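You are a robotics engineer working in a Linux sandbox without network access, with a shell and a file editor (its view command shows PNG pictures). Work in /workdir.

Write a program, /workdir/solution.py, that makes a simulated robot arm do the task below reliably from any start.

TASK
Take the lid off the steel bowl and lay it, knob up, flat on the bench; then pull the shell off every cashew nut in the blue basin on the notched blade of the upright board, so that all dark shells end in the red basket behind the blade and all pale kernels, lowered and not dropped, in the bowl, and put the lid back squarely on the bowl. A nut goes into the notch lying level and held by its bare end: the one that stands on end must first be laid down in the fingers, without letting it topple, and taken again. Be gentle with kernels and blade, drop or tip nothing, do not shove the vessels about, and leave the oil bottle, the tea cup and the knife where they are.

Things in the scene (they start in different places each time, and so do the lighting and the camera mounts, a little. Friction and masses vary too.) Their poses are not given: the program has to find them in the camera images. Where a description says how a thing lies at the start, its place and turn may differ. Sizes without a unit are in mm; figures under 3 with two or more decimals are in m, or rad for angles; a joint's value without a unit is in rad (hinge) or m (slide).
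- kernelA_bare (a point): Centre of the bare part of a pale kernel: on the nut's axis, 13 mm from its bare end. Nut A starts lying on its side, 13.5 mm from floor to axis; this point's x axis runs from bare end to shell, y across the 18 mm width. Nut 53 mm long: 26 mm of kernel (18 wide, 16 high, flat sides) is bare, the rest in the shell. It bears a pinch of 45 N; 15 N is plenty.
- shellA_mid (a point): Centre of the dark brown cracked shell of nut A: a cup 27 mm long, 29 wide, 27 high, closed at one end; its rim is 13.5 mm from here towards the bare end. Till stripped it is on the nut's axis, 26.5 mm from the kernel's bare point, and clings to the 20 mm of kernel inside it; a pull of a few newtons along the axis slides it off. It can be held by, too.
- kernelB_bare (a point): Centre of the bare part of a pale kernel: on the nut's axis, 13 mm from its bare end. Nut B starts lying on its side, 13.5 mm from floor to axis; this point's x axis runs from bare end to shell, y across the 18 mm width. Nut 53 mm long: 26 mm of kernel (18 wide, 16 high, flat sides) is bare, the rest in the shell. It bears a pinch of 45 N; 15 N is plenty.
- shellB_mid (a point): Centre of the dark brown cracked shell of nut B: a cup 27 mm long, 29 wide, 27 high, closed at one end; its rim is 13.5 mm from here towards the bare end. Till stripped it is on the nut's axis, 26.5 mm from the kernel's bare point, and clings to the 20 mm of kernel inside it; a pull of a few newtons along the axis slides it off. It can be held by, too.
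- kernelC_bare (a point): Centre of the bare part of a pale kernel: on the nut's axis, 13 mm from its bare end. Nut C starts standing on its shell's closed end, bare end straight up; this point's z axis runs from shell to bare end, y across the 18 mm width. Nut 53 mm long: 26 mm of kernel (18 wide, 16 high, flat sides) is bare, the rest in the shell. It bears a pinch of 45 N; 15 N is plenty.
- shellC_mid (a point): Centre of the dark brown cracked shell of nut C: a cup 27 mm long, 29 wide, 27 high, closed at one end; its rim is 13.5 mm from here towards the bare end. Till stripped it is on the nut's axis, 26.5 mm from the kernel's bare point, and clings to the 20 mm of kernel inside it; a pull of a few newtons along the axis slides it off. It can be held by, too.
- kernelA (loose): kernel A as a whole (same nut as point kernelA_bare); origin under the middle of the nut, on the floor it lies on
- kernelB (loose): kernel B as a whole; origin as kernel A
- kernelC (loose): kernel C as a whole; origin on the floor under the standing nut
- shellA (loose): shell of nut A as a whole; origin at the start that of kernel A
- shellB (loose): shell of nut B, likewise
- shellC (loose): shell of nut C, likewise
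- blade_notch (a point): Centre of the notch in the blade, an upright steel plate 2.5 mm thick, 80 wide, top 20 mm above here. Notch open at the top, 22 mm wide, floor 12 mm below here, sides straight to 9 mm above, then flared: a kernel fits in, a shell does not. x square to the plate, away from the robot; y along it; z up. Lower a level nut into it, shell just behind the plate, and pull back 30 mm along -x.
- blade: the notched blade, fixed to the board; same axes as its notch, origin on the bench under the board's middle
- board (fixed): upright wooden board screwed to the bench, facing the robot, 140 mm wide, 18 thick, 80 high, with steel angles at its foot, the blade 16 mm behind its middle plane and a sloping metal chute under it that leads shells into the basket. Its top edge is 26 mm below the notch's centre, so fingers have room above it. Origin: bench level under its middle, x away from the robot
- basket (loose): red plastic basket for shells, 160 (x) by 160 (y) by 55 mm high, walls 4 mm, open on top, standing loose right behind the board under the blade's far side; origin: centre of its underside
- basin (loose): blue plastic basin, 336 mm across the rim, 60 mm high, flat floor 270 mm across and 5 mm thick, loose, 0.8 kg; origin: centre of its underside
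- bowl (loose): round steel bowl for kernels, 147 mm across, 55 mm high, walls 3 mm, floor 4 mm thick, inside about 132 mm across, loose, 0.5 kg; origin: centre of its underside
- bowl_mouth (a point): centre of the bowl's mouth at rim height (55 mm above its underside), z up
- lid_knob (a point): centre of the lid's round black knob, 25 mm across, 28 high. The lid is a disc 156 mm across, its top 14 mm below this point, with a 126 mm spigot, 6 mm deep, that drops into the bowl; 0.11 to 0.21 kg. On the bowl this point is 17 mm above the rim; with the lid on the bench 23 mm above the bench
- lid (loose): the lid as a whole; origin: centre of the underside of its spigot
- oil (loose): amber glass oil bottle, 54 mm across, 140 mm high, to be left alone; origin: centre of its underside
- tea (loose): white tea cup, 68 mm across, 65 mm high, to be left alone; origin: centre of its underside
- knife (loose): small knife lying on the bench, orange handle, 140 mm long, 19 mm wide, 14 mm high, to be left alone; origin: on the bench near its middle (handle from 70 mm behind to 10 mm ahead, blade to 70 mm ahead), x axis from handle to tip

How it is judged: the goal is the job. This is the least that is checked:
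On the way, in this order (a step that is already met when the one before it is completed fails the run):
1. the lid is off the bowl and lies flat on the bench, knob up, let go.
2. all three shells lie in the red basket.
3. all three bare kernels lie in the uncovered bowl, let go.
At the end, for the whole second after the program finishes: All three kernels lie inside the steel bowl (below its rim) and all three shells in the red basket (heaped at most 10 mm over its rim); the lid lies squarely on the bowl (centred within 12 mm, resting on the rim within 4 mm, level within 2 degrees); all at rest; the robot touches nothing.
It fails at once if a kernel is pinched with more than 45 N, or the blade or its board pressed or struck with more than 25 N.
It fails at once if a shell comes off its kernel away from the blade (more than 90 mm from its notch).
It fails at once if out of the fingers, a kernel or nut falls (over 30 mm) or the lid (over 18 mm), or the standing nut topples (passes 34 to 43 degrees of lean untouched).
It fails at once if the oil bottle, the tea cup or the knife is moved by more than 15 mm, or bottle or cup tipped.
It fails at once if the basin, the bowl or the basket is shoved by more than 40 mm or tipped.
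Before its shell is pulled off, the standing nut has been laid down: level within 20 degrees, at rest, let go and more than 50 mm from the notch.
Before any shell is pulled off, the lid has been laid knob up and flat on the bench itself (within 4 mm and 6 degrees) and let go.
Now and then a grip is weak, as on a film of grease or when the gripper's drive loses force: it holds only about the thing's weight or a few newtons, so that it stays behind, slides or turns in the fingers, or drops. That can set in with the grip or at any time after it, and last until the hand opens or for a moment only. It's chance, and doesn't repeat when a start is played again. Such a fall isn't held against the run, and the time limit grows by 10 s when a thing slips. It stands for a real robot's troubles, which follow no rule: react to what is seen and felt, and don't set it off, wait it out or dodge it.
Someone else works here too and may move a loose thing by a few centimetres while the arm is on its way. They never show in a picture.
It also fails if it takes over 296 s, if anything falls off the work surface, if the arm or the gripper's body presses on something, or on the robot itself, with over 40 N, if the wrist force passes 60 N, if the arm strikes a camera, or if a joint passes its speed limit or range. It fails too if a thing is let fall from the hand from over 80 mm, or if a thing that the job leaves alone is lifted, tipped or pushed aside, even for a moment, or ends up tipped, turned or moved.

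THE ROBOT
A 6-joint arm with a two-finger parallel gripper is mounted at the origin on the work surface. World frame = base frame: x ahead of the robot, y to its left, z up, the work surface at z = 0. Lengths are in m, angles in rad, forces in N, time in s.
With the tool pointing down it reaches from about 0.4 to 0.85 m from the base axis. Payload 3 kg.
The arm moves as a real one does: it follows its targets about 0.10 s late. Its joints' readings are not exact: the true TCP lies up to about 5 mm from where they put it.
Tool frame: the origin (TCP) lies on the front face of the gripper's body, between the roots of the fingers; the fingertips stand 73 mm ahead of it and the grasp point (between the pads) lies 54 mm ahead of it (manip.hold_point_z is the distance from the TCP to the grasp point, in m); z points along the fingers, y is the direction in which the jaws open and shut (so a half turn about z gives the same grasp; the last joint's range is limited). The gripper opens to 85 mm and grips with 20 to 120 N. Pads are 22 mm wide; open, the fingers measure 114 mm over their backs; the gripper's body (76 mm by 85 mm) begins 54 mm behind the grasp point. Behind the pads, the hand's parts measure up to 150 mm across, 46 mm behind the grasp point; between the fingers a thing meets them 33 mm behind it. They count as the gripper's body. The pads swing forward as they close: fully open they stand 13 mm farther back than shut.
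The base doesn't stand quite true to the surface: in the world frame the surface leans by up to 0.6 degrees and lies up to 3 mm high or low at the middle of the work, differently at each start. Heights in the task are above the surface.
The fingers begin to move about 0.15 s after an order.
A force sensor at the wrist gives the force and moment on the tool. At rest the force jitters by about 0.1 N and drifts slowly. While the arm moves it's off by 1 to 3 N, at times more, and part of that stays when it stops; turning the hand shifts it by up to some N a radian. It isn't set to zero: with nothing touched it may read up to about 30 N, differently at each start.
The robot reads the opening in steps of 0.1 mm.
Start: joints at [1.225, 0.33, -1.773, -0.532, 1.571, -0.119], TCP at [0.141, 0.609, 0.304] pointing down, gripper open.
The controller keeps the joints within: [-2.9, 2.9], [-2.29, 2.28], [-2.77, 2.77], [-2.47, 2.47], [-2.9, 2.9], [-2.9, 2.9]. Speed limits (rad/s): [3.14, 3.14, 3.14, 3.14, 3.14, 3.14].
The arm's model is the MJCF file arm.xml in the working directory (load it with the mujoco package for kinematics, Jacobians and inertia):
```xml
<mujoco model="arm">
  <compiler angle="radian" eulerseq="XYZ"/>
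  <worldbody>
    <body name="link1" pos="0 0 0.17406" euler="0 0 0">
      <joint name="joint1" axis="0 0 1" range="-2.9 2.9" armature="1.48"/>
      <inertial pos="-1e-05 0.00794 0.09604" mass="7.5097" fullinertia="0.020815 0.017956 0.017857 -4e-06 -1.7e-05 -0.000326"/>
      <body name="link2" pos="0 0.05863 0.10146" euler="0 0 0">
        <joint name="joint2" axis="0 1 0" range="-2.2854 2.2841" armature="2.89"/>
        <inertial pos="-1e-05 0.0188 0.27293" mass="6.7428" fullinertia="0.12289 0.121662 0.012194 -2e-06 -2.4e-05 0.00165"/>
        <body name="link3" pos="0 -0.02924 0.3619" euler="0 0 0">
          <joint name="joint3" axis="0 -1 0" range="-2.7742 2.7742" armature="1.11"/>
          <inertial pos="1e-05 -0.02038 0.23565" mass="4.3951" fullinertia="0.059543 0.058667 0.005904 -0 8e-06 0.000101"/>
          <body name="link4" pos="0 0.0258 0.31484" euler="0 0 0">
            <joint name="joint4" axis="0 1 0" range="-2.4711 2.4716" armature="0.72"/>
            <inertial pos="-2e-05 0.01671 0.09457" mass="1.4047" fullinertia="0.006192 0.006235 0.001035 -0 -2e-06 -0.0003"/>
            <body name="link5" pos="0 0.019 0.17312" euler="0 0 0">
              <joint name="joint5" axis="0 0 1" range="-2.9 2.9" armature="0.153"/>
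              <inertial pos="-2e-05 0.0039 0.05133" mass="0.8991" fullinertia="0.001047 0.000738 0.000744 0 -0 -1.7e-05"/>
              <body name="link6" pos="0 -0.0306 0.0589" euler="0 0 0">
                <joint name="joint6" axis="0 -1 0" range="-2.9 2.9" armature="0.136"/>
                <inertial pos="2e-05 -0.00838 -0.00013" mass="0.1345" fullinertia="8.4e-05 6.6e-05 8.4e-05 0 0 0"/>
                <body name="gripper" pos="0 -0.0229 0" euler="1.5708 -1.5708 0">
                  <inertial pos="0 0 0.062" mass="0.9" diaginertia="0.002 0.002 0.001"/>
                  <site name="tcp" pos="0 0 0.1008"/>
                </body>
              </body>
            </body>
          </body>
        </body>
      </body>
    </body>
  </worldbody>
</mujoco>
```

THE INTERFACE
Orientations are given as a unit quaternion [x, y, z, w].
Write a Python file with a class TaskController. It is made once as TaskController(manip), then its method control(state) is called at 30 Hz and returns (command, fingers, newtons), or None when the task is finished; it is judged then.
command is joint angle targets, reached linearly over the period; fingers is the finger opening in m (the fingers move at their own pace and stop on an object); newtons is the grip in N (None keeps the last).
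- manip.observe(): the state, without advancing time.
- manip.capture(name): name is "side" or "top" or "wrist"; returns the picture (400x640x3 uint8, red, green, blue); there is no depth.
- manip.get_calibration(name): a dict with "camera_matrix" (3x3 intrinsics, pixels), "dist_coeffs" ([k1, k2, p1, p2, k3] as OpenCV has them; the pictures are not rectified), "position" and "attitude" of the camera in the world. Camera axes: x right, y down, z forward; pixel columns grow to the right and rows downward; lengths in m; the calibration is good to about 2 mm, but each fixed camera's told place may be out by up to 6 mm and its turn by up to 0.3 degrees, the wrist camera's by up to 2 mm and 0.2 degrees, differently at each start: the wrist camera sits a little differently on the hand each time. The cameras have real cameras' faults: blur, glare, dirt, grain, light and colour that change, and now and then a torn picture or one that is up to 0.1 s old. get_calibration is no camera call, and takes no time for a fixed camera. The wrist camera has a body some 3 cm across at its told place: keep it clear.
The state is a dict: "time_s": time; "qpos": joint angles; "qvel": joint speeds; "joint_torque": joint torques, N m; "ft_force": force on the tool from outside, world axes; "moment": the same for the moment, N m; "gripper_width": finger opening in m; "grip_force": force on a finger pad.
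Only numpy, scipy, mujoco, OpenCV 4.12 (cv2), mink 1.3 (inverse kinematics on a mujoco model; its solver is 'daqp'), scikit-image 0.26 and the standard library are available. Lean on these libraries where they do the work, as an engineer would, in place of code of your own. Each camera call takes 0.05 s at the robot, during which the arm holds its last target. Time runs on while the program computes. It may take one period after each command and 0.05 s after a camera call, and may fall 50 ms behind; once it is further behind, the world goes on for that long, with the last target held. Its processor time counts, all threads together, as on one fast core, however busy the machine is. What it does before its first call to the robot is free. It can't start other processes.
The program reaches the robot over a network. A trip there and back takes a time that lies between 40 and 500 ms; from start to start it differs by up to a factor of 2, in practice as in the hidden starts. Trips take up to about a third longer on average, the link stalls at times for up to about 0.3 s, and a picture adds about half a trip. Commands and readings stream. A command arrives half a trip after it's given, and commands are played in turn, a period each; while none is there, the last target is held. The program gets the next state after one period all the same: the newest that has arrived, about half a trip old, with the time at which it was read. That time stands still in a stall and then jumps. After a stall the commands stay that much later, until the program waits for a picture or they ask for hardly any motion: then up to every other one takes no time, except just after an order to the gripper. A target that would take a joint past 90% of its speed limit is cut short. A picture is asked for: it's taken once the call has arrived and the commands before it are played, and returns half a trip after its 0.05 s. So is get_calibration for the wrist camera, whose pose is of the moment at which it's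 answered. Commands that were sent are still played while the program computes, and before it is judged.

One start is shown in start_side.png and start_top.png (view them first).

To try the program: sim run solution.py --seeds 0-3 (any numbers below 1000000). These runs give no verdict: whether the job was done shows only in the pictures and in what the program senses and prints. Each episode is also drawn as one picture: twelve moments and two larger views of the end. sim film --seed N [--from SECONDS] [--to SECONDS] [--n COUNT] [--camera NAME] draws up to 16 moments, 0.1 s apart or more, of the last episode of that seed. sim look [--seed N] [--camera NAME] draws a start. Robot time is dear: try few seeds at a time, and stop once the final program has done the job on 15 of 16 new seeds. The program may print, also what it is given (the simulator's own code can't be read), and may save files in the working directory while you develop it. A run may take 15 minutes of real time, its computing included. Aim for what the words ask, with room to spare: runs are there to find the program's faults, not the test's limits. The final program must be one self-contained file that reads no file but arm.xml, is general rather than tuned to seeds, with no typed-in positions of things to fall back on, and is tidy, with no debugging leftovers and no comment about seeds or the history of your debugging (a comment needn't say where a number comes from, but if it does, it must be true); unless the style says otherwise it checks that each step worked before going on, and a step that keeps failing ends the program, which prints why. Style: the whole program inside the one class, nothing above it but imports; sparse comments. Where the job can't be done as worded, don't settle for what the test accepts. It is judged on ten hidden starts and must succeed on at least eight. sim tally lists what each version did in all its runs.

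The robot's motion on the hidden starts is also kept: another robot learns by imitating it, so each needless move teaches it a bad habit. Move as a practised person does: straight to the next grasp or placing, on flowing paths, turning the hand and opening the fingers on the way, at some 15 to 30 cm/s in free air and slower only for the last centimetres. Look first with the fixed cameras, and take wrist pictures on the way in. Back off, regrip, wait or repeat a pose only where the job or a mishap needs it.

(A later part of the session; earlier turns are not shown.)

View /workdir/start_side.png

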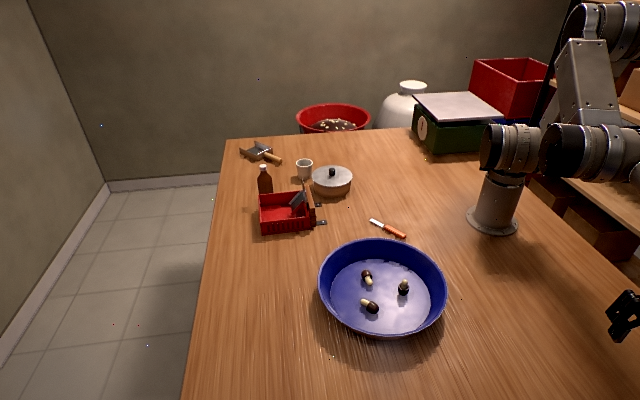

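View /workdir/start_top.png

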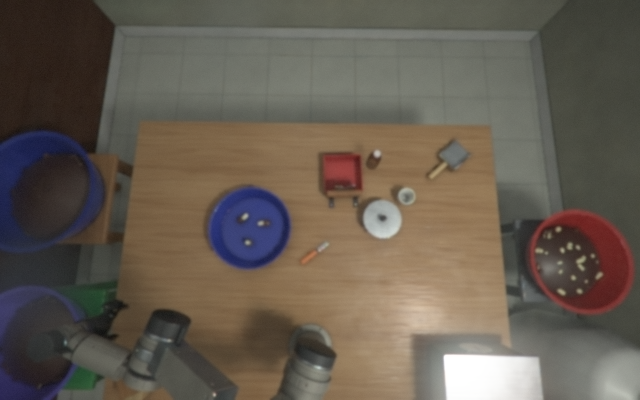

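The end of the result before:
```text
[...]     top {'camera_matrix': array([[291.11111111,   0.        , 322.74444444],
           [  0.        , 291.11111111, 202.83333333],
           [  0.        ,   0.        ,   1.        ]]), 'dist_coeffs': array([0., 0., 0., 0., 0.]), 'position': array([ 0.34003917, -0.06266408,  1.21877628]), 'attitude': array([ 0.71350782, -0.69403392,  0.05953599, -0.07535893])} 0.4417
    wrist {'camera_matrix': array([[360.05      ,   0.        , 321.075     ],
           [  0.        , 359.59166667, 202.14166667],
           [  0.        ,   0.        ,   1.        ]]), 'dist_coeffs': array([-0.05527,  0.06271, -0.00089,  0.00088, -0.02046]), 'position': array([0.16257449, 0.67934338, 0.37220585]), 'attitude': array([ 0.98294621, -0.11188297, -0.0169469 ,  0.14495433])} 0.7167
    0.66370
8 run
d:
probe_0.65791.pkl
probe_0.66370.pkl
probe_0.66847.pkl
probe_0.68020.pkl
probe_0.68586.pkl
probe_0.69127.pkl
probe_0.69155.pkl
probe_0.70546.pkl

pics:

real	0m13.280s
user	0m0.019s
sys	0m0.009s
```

```bash
cd /workdir; cat > dev/v1.py <<'E'
import pickle,glob,cv2,numpy as np
ks=['0.68586','0.69155','0.68020','0.65791','0.70546','0.66847','0.69127','0.66370']
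Ds=[pickle.load(open(f'd/probe_{k}.pkl','rb')) for k in ks]
def grid(ims,n): 
    return np.vstack([np.hstack(ims[i:i+n]) for i in range(0,len(ims),n)])
cv2.imwrite('d/top.png',grid([cv2.resize(D['top'][0][100:320,160:500],None,fx=2,fy=2,interpolation=cv2.INTER_CUBIC) for D in Ds],2)[...,::-1])
cv2.imwrite('d/side.png',grid([cv2.resize(D['side'][0][130:370,170:510],None,fx=2,fy=2,interpolation=cv2.INTER_CUBIC) for D in Ds],2)[...,::-1])
cv2.imwrite('d/wr.png',grid([D['wrist'][0] for D in Ds[:4]],2)[...,::-1])
E
python dev/v1.py
```

View /workdir/d/top.png

View /workdir/d/side.png

View /workdir/d/wr.png

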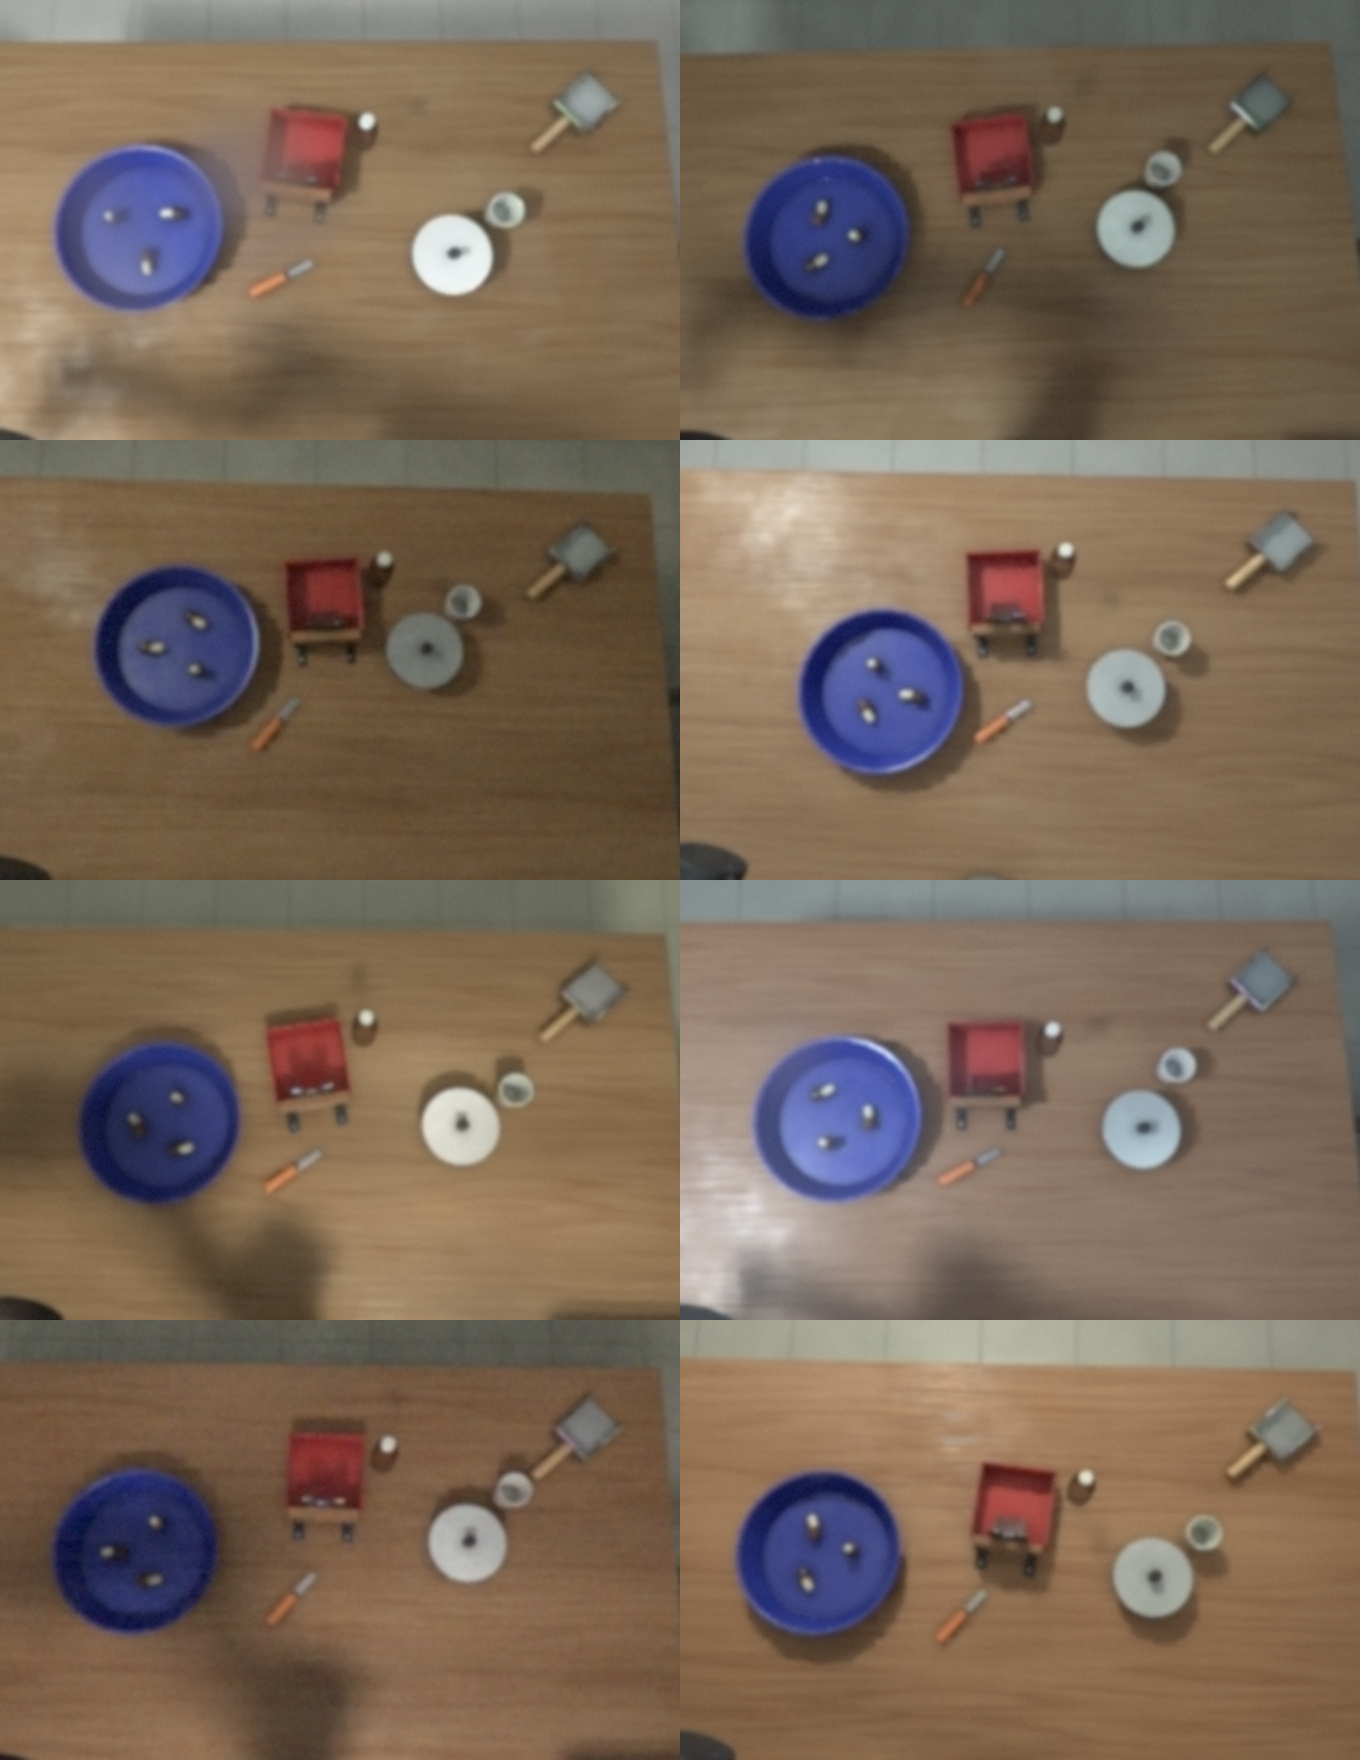

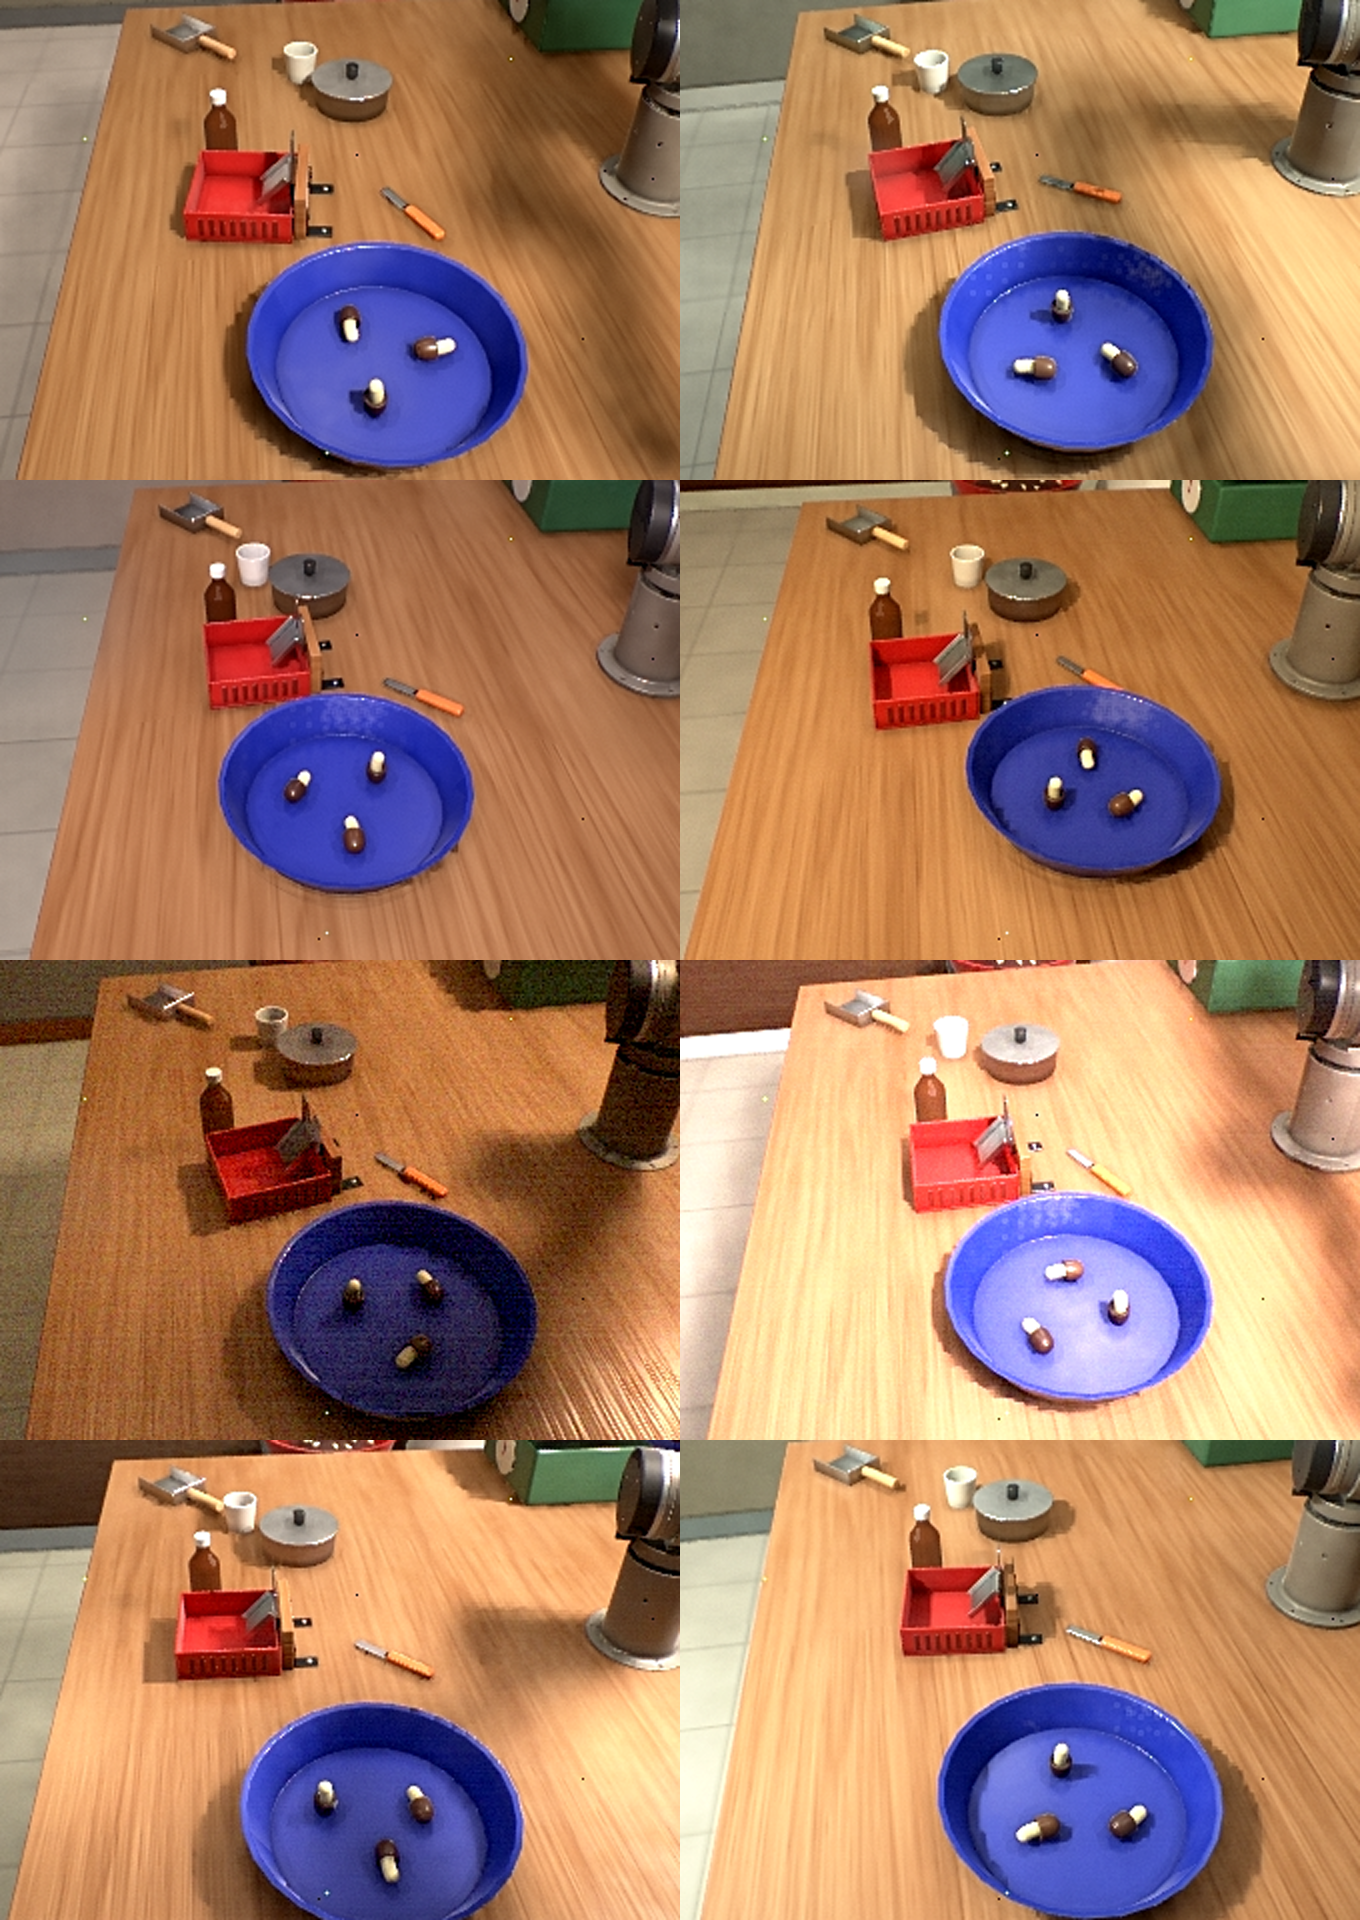

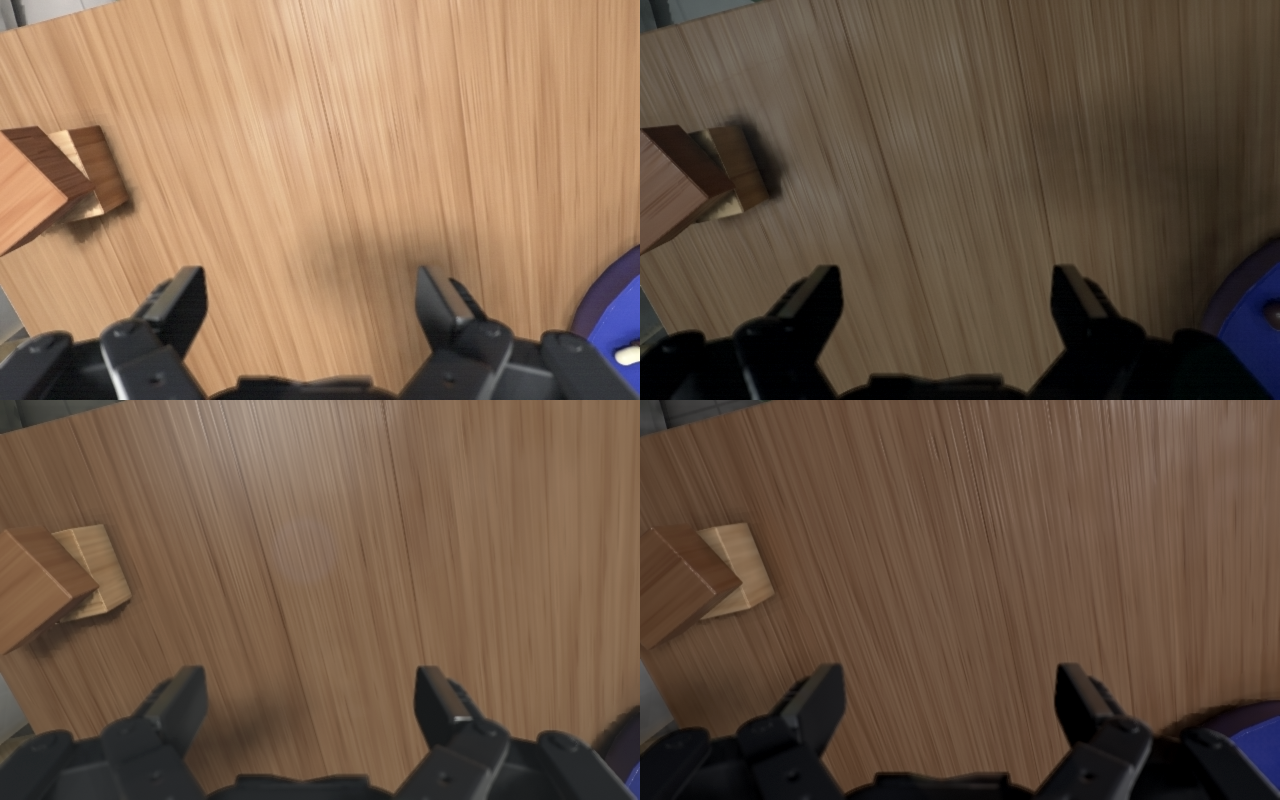

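```bash
cd /workdir; cat > dev/g.py <<'E'
import pickle,glob,cv2,numpy as np,mujoco
from scipy.spatial.transform import Rotation as R
np.set_printoptions(precision=4,suppress=True)
ks=['0.68586','0.69155','0.68020','0.65791','0.70546','0.66847','0.69127','0.66370']
Ds=[pickle.load(open(f'd/probe_{k}.pkl','rb')) for k in ks]
m=mujoco.MjModel.from_xml_path('arm.xml');d=mujoco.MjData(m)
def fk(q):
    d.qpos[:]=q;mujoco.mj_kinematics(m,d);return d.site_xpos[0].copy(),d.site_xmat[0].reshape(3,3).copy()
def ortho(im,c,z,x0=0.15,x1=.95,y0=-.65,y1=.65,res=.002):
    X,Y=np.meshgrid(np.arange(x1,x0,-res),np.arange(y1,y0,-res),indexing='ij')
    P=np.stack([X,Y,0*X+z],-1).reshape(-1,3)
    Pc=(P-c['position'])@R.from_quat(c['attitude']).as_matrix()
    uv=cv2.projectPoints(Pc,np.zeros(3),np.zeros(3),c['camera_matrix'],c['dist_coeffs'])[0].reshape(*X.shape,2).astype('f4')
    return cv2.remap(im,uv,None,cv2.INTER_CUBIC)
if __name__=='__main__':
  for D in Ds:
    p,r=fk(D['st']['qpos']);c=D['wristc']
    print(p,r.T@(c['position']-p), R.from_matrix(r.T@R.from_quat(c['attitude']).as_matrix()).as_rotvec())
  print(r, r.T@R.from_quat(c['attitude']).as_matrix())
  ims=[ortho(D['top'][0],D['topc'],0.03) for D in Ds]
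  cv2.imwrite('d/o.png',np.vstack([np.hstack([ims[0],np.mean(ims,0).astype('u1')]),np.hstack([ortho(Ds[0]['side'][0],Ds[0]['sidec'],0.03),ims[2]])])[...,::-1])
E
python dev/g.py
```

View /workdir/d/o.png

```text
[0.1405 0.6088 0.3033] [ 0.0736  0.0056 -0.069 ] [-0.2284 -0.2295  1.5584]
[0.1404 0.6089 0.3033] [ 0.0736  0.0056 -0.069 ] [-0.2284 -0.2295  1.5585]
[0.1405 0.6088 0.3033] [ 0.0736  0.0056 -0.069 ] [-0.2284 -0.2295  1.5584]
[0.1406 0.6088 0.3033] [ 0.0736  0.0056 -0.069 ] [-0.2284 -0.2295  1.5584]
[0.1404 0.6089 0.3033] [ 0.0736  0.0056 -0.069 ] [-0.2284 -0.2295  1.5584]
[0.1405 0.6088 0.3033] [ 0.0736  0.0056 -0.069 ] [-0.2284 -0.2295  1.5584]
[0.1404 0.6089 0.3033] [ 0.0736  0.0056 -0.069 ] [-0.2284 -0.2296  1.5584]
[0.1405 0.6088 0.3033] [ 0.0736  0.0056 -0.069 ] [-0.2284 -0.2295  1.5584]
[[ 0.2249  0.9744 -0.0004]
 [ 0.9744 -0.2249 -0.0011]
 [-0.0012 -0.0002 -1.    ]] [[ 0.0001 -0.9577 -0.2876]
 [ 1.      0.0003 -0.0007]
 [ 0.0007 -0.2876  0.9577]]
```

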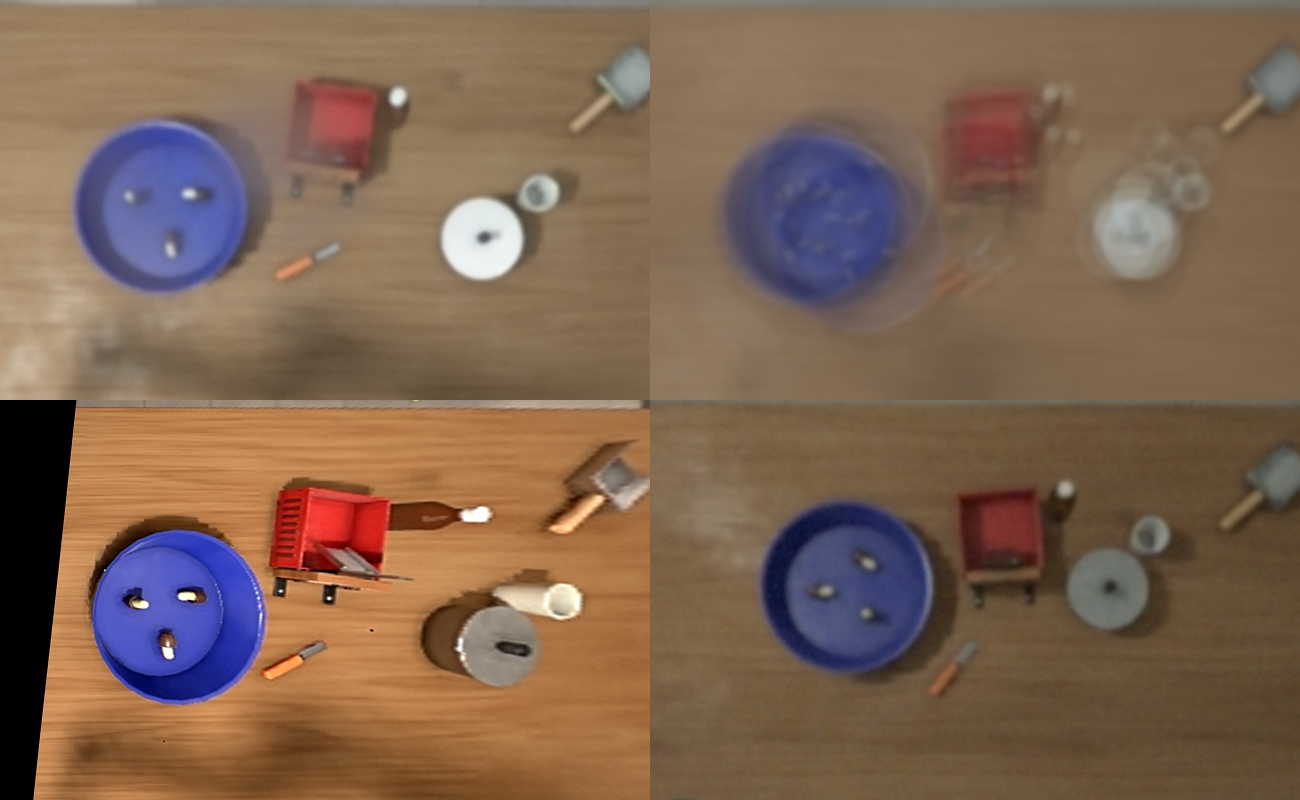

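```bash
cd /workdir; cat > dev/base.py <<'E'
import cv2
import mink
import mujoco
import numpy as np
from scipy import ndimage
from scipy.spatial.transform import Rotation


class Base:
    DT = 1 / 30
    TIP = 0.073
    def __init__(self, manip):
        cv2.setNumThreads(1)
        self.manip = manip
        self.model = mujoco.MjModel.from_xml_path("arm.xml")
        self.data = mujoco.MjData(self.model)
        self.config = mink.Configuration(self.model)
        self.task = mink.FrameTask("tcp", "site", position_cost=1.0, orientation_cost=0.3)
        self.state = manip.observe()
        self.q = np.array(self.state["qpos"])
        p, R = self.fk(self.q)
        self.pose = np.r_[p, np.arctan2(R[1, 0], R[0, 0]), 0.0]
        self.cams = {}
        for n in ("top", "side", "wrist"):
            c = manip.get_calibration(n)
            self.cams[n] = dict(K=np.array(c["camera_matrix"]), D=np.array(c["dist_coeffs"]), p=np.array(c["position"]), R=Rotation.from_quat(c["attitude"]).as_matrix())
        w = self.cams["wrist"]
        w["p"], w["R"] = R.T @ (w["p"] - p), R.T @ w["R"]
        self.opening, self.force = 0.085, 20.0
        self.job = self.run()
    def control(self, state):
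        self.state = state
        try: next(self.job)
        except StopIteration: return None
        return self.q.copy(), self.opening, self.force
    def fk(self, q):
        self.data.qpos[:] = q
        mujoco.mj_kinematics(self.model, self.data)
        R = self.data.site_xmat[0].reshape(3, 3).copy()
        return self.data.site_xpos[0] + self.TIP * R[:, 2], R
    @staticmethod
    def rot(yaw, pitch=0.0):
        return Rotation.from_euler("ZXY", [yaw, np.pi, pitch]).as_matrix()
    def ik(self, pose, q, n=3):
        R = self.rot(*pose[3:])
        self.task.set_target(mink.SE3.from_rotation_and_translation(mink.SO3.from_matrix(R), pose[:3] - self.TIP * R[:, 2]))
        self.config.update(q)
        for _ in range(n):
            self.config.integrate_inplace(mink.solve_ik(self.config, [self.task], 1.0, "daqp", damping=1e-6, limits=[]), 1.0)
        return self.config.q
    def move(self, pose, v=0.25):
        a=self.pose.copy(); pose=np.array(pose,float)
        T=max(0.4,1.6*np.linalg.norm((pose-a)*[1,1,1,.2,.2])/v); n=int(T*30)
        for i in range(1,n+1):
            s=.5-.5*np.cos(np.pi*i/n)
            self.pose=a+(pose-a)*s; self.q=self.ik(self.pose,self.q); yield
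    def wait(self,t):
        for _ in range(int(t*30)): yield
    def shot(self,n):
        im=self.manip.capture(n); c=dict(self.cams[n],im=im)
        if n=='wrist':
            st=self.manip.observe(); p,R=self.fk(st['qpos']); c['p'],c['R']=p+R@c['p'],R@c['R']; c['tip']=p;c['Rt']=R;c['w']=st['gripper_width'];c['q']=st['qpos'];c['qc']=self.q.copy()
        return c
    @staticmethod
    def project(v,P):
        P=np.asarray(P,float); c=(P-v['p'])@v['R']; x=c[...,0]/c[...,2]; y=c[...,1]/c[...,2]
        k1,k2,p1,p2,k3=v['D']; r=np.minimum(x*x+y*y,1.6); f=1+r*(k1+r*(k2+r*k3)); K=v['K']
        return np.stack([K[0,0]*(x*f+2*p1*x*y+p2*(r+2*x*x))+K[0,2],K[1,1]*(y*f+p1*(r+2*y*y)+2*p2*x*y)+K[1,2]],-1)
    @staticmethod
    def hit(v,uv,z):
        n=cv2.undistortPoints(np.array(uv,float).reshape(-1,1,2),v['K'],v['D'])[:,0]
        d=np.c_[n,np.ones(len(n))]@v['R'].T
        return (v['p']+d*((z-v['p'][2])/d[:,2:])).reshape(np.shape(uv)[:-1]+(3,))
    def coarse(self,v):
        X,Y=np.meshgrid(np.arange(.3,.9,.004),np.arange(-.55,.6,.004),indexing='ij')
        P=np.stack([X,Y,0*X+.057],-1)
        im=cv2.remap(v['im'],self.project(v,P).astype('f4'),None,cv2.INTER_LINEAR).astype('f4')+4
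        L=np.log(im); L-=np.median(L,(0,1))
        def big(m):
            l,n=ndimage.label(m); m=ndimage.binary_fill_holes(l==1+np.argmax(np.bincount(l.ravel())[1:])); return P[m]
        basin=big(L[...,2]-L[...,0]>.8).mean(0)
        b=big(L[...,0]-L[...,1]>.35); r=cv2.minAreaRect(b[:,:2].astype('f4')*1000)
        g=(L[...,2]-L[...,0]); g=np.where(g>.8,0,g); k=np.hypot(*np.mgrid[-24:25,-24:25])*.004; k=(k<.076)/(k<.076).sum()-((k>.08)&(k<.096))/((k>.08)&(k<.096)).sum()
        s=cv2.filter2D(g,-1,k); lid=P.reshape(-1,3)[s.argmax()]
        return basin,np.array(r[0])/1000,np.radians((r[2]+45)%90-45),lid
E
cat > dev/ex1.py <<'E'
import sys; sys.path.insert(0,'/workdir/dev')
from base import *
import pickle
class TaskController(Base):
    def run(s):
        V={}
        V['top']=s.shot('top');V['side']=s.shot('side')
        basin,bk,yaw,lid=s.coarse(V['top']); print(basin,bk,yaw,lid)
        def snap(n):
            yield from s.wait(.3); V[n]=s.shot('wrist')
        s.opening=.045
        yield from s.move([basin[0]-.01,basin[1],.16,0,0]); yield from snap('basin')
        side=V['basin']
        im=side['im'].astype('f4')+5; m=((im[...,1]/im[...,2]>.9)&(im[...,1]>.9*np.percentile(im[...,1],60))&(im[...,1]/im[...,0]>.85)).astype('u1')
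        n,l,st,c=cv2.connectedComponentsWithStats(m); P=s.hit(side,c,.03)
        ks=[P[i] for i in np.argsort(-st[:,4]) if 100<st[i,4]<2000 and np.linalg.norm((P[i]-basin)[:2])<.11][:3]
        for i,p in enumerate(ks):
            yield from s.move([p[0]-.04,p[1],.085,0,0]); yield from snap('nut%d'%i)
        d=np.array([np.cos(yaw),np.sin(yaw)]); nt=bk-.075*d
        yield from s.move([*s.pose[:2],.2,0,0])
        for i,(dx,z) in enumerate([(0,.2),(-.06,.16),(0,.155),(.04,.17),(-.13,.16)]):
            yield from s.move([*(nt+dx*d),z,yaw,0]); yield from snap('bl%d'%i)
            s.opening=.018
        s.opening=.06
        yield from s.move([lid[0]-.02,lid[1],.2,0,0]); yield from snap('lid0')
        yield from s.move([lid[0]-.02,lid[1],.13,0,0]); yield from snap('lid1')
        pickle.dump(V,open('/workdir/d/ex1_%.5f.pkl'%s.cams['side']['p'][0],'wb'))
        print(V['lid1']['q']-V['lid1']['qc'])
E
time sim run dev/ex1.py --seeds 0-3
cat > dev/v2.py <<'E'
import pickle,sys,cv2,numpy as np
V=pickle.load(open(sys.argv[1],'rb'))
ims=[v['im'] for k,v in V.items() if k not in('top','side')]
while len(ims)%3: ims.append(ims[0]*0)
cv2.imwrite('d/v.png',np.vstack([np.hstack(ims[i:i+3]) for i in range(0,len(ims),3)])[...,::-1])
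E
python dev/v2.py d/ex1_0.68586.pkl
```

View /workdir/d/v.png

```text
seed 0: ran (18.94 s)
  peaks (forces smoothed over 0.04 s; joint_speed as a share of its limit): {'wrist_N': 1.91, 'joint_speed': 0.3}
  printed:
    [0.53211246 0.31837485 0.057     ] [ 0.69212    -0.02115999] -0.14189708446300242 [ 0.468 -0.306  0.057]
    [-4.63683919e-05 -3.07457749e-04  2.19399377e-03  2.01568311e-03
      6.18950151e-06 -1.35581191e-05]
seed 1: ran (19.04 s)
  peaks (forces smoothed over 0.04 s; joint_speed as a share of its limit): {'wrist_N': 2.01, 'joint_speed': 0.28}
  printed:
    [0.51320428 0.32501407 0.057     ] [ 0.68296851 -0.0174038 ] 0.11942893477476382 [ 0.516 -0.306  0.057]
    [-2.50769215e-04 -3.06761857e-04  1.91939008e-03  1.73427008e-03
      1.12210075e-05 -4.69417313e-05]
seed 2: ran (19.37 s)
  peaks (forces smoothed over 0.04 s; joint_speed as a share of its limit): {'wrist_N': 2.04, 'joint_speed': 0.3}
  printed:
    [0.57164762 0.25119243 0.057     ] [ 0.68475293 -0.05178822] 0.07677189349485254 [ 0.568 -0.258  0.057]
    [-3.51426876e-04 -2.81602703e-04  2.46138672e-03  2.04088299e-03
      3.63311505e-06 -5.73859353e-05]
seed 3: ran (19.08 s)
  peaks (forces smoothed over 0.04 s; joint_speed as a share of its limit): {'wrist_N': 2.04, 'joint_speed': 0.39}
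  printed:
    [0.45431849 0.22149213 0.057     ] [ 0.674203   -0.02684264] 0.07130746144503823 [ 0.468 -0.278  0.057]
    [-1.36148781e-04 -3.68059802e-04  2.18278581e-03  2.03934718e-03
      1.11314326e-05 -8.34097411e-05]
seed 0 drawn, picture: /workdir/pics/film_12_0.png
seed 1 drawn, picture: /workdir/pics/film_12_1.png
seed 2 drawn, picture: /workdir/pics/film_12_2.png
seed 3 drawn, picture: /workdir/pics/film_12_3.png
4 run

real	0m26.630s
user	0m0.017s
sys	0m0.012s
```

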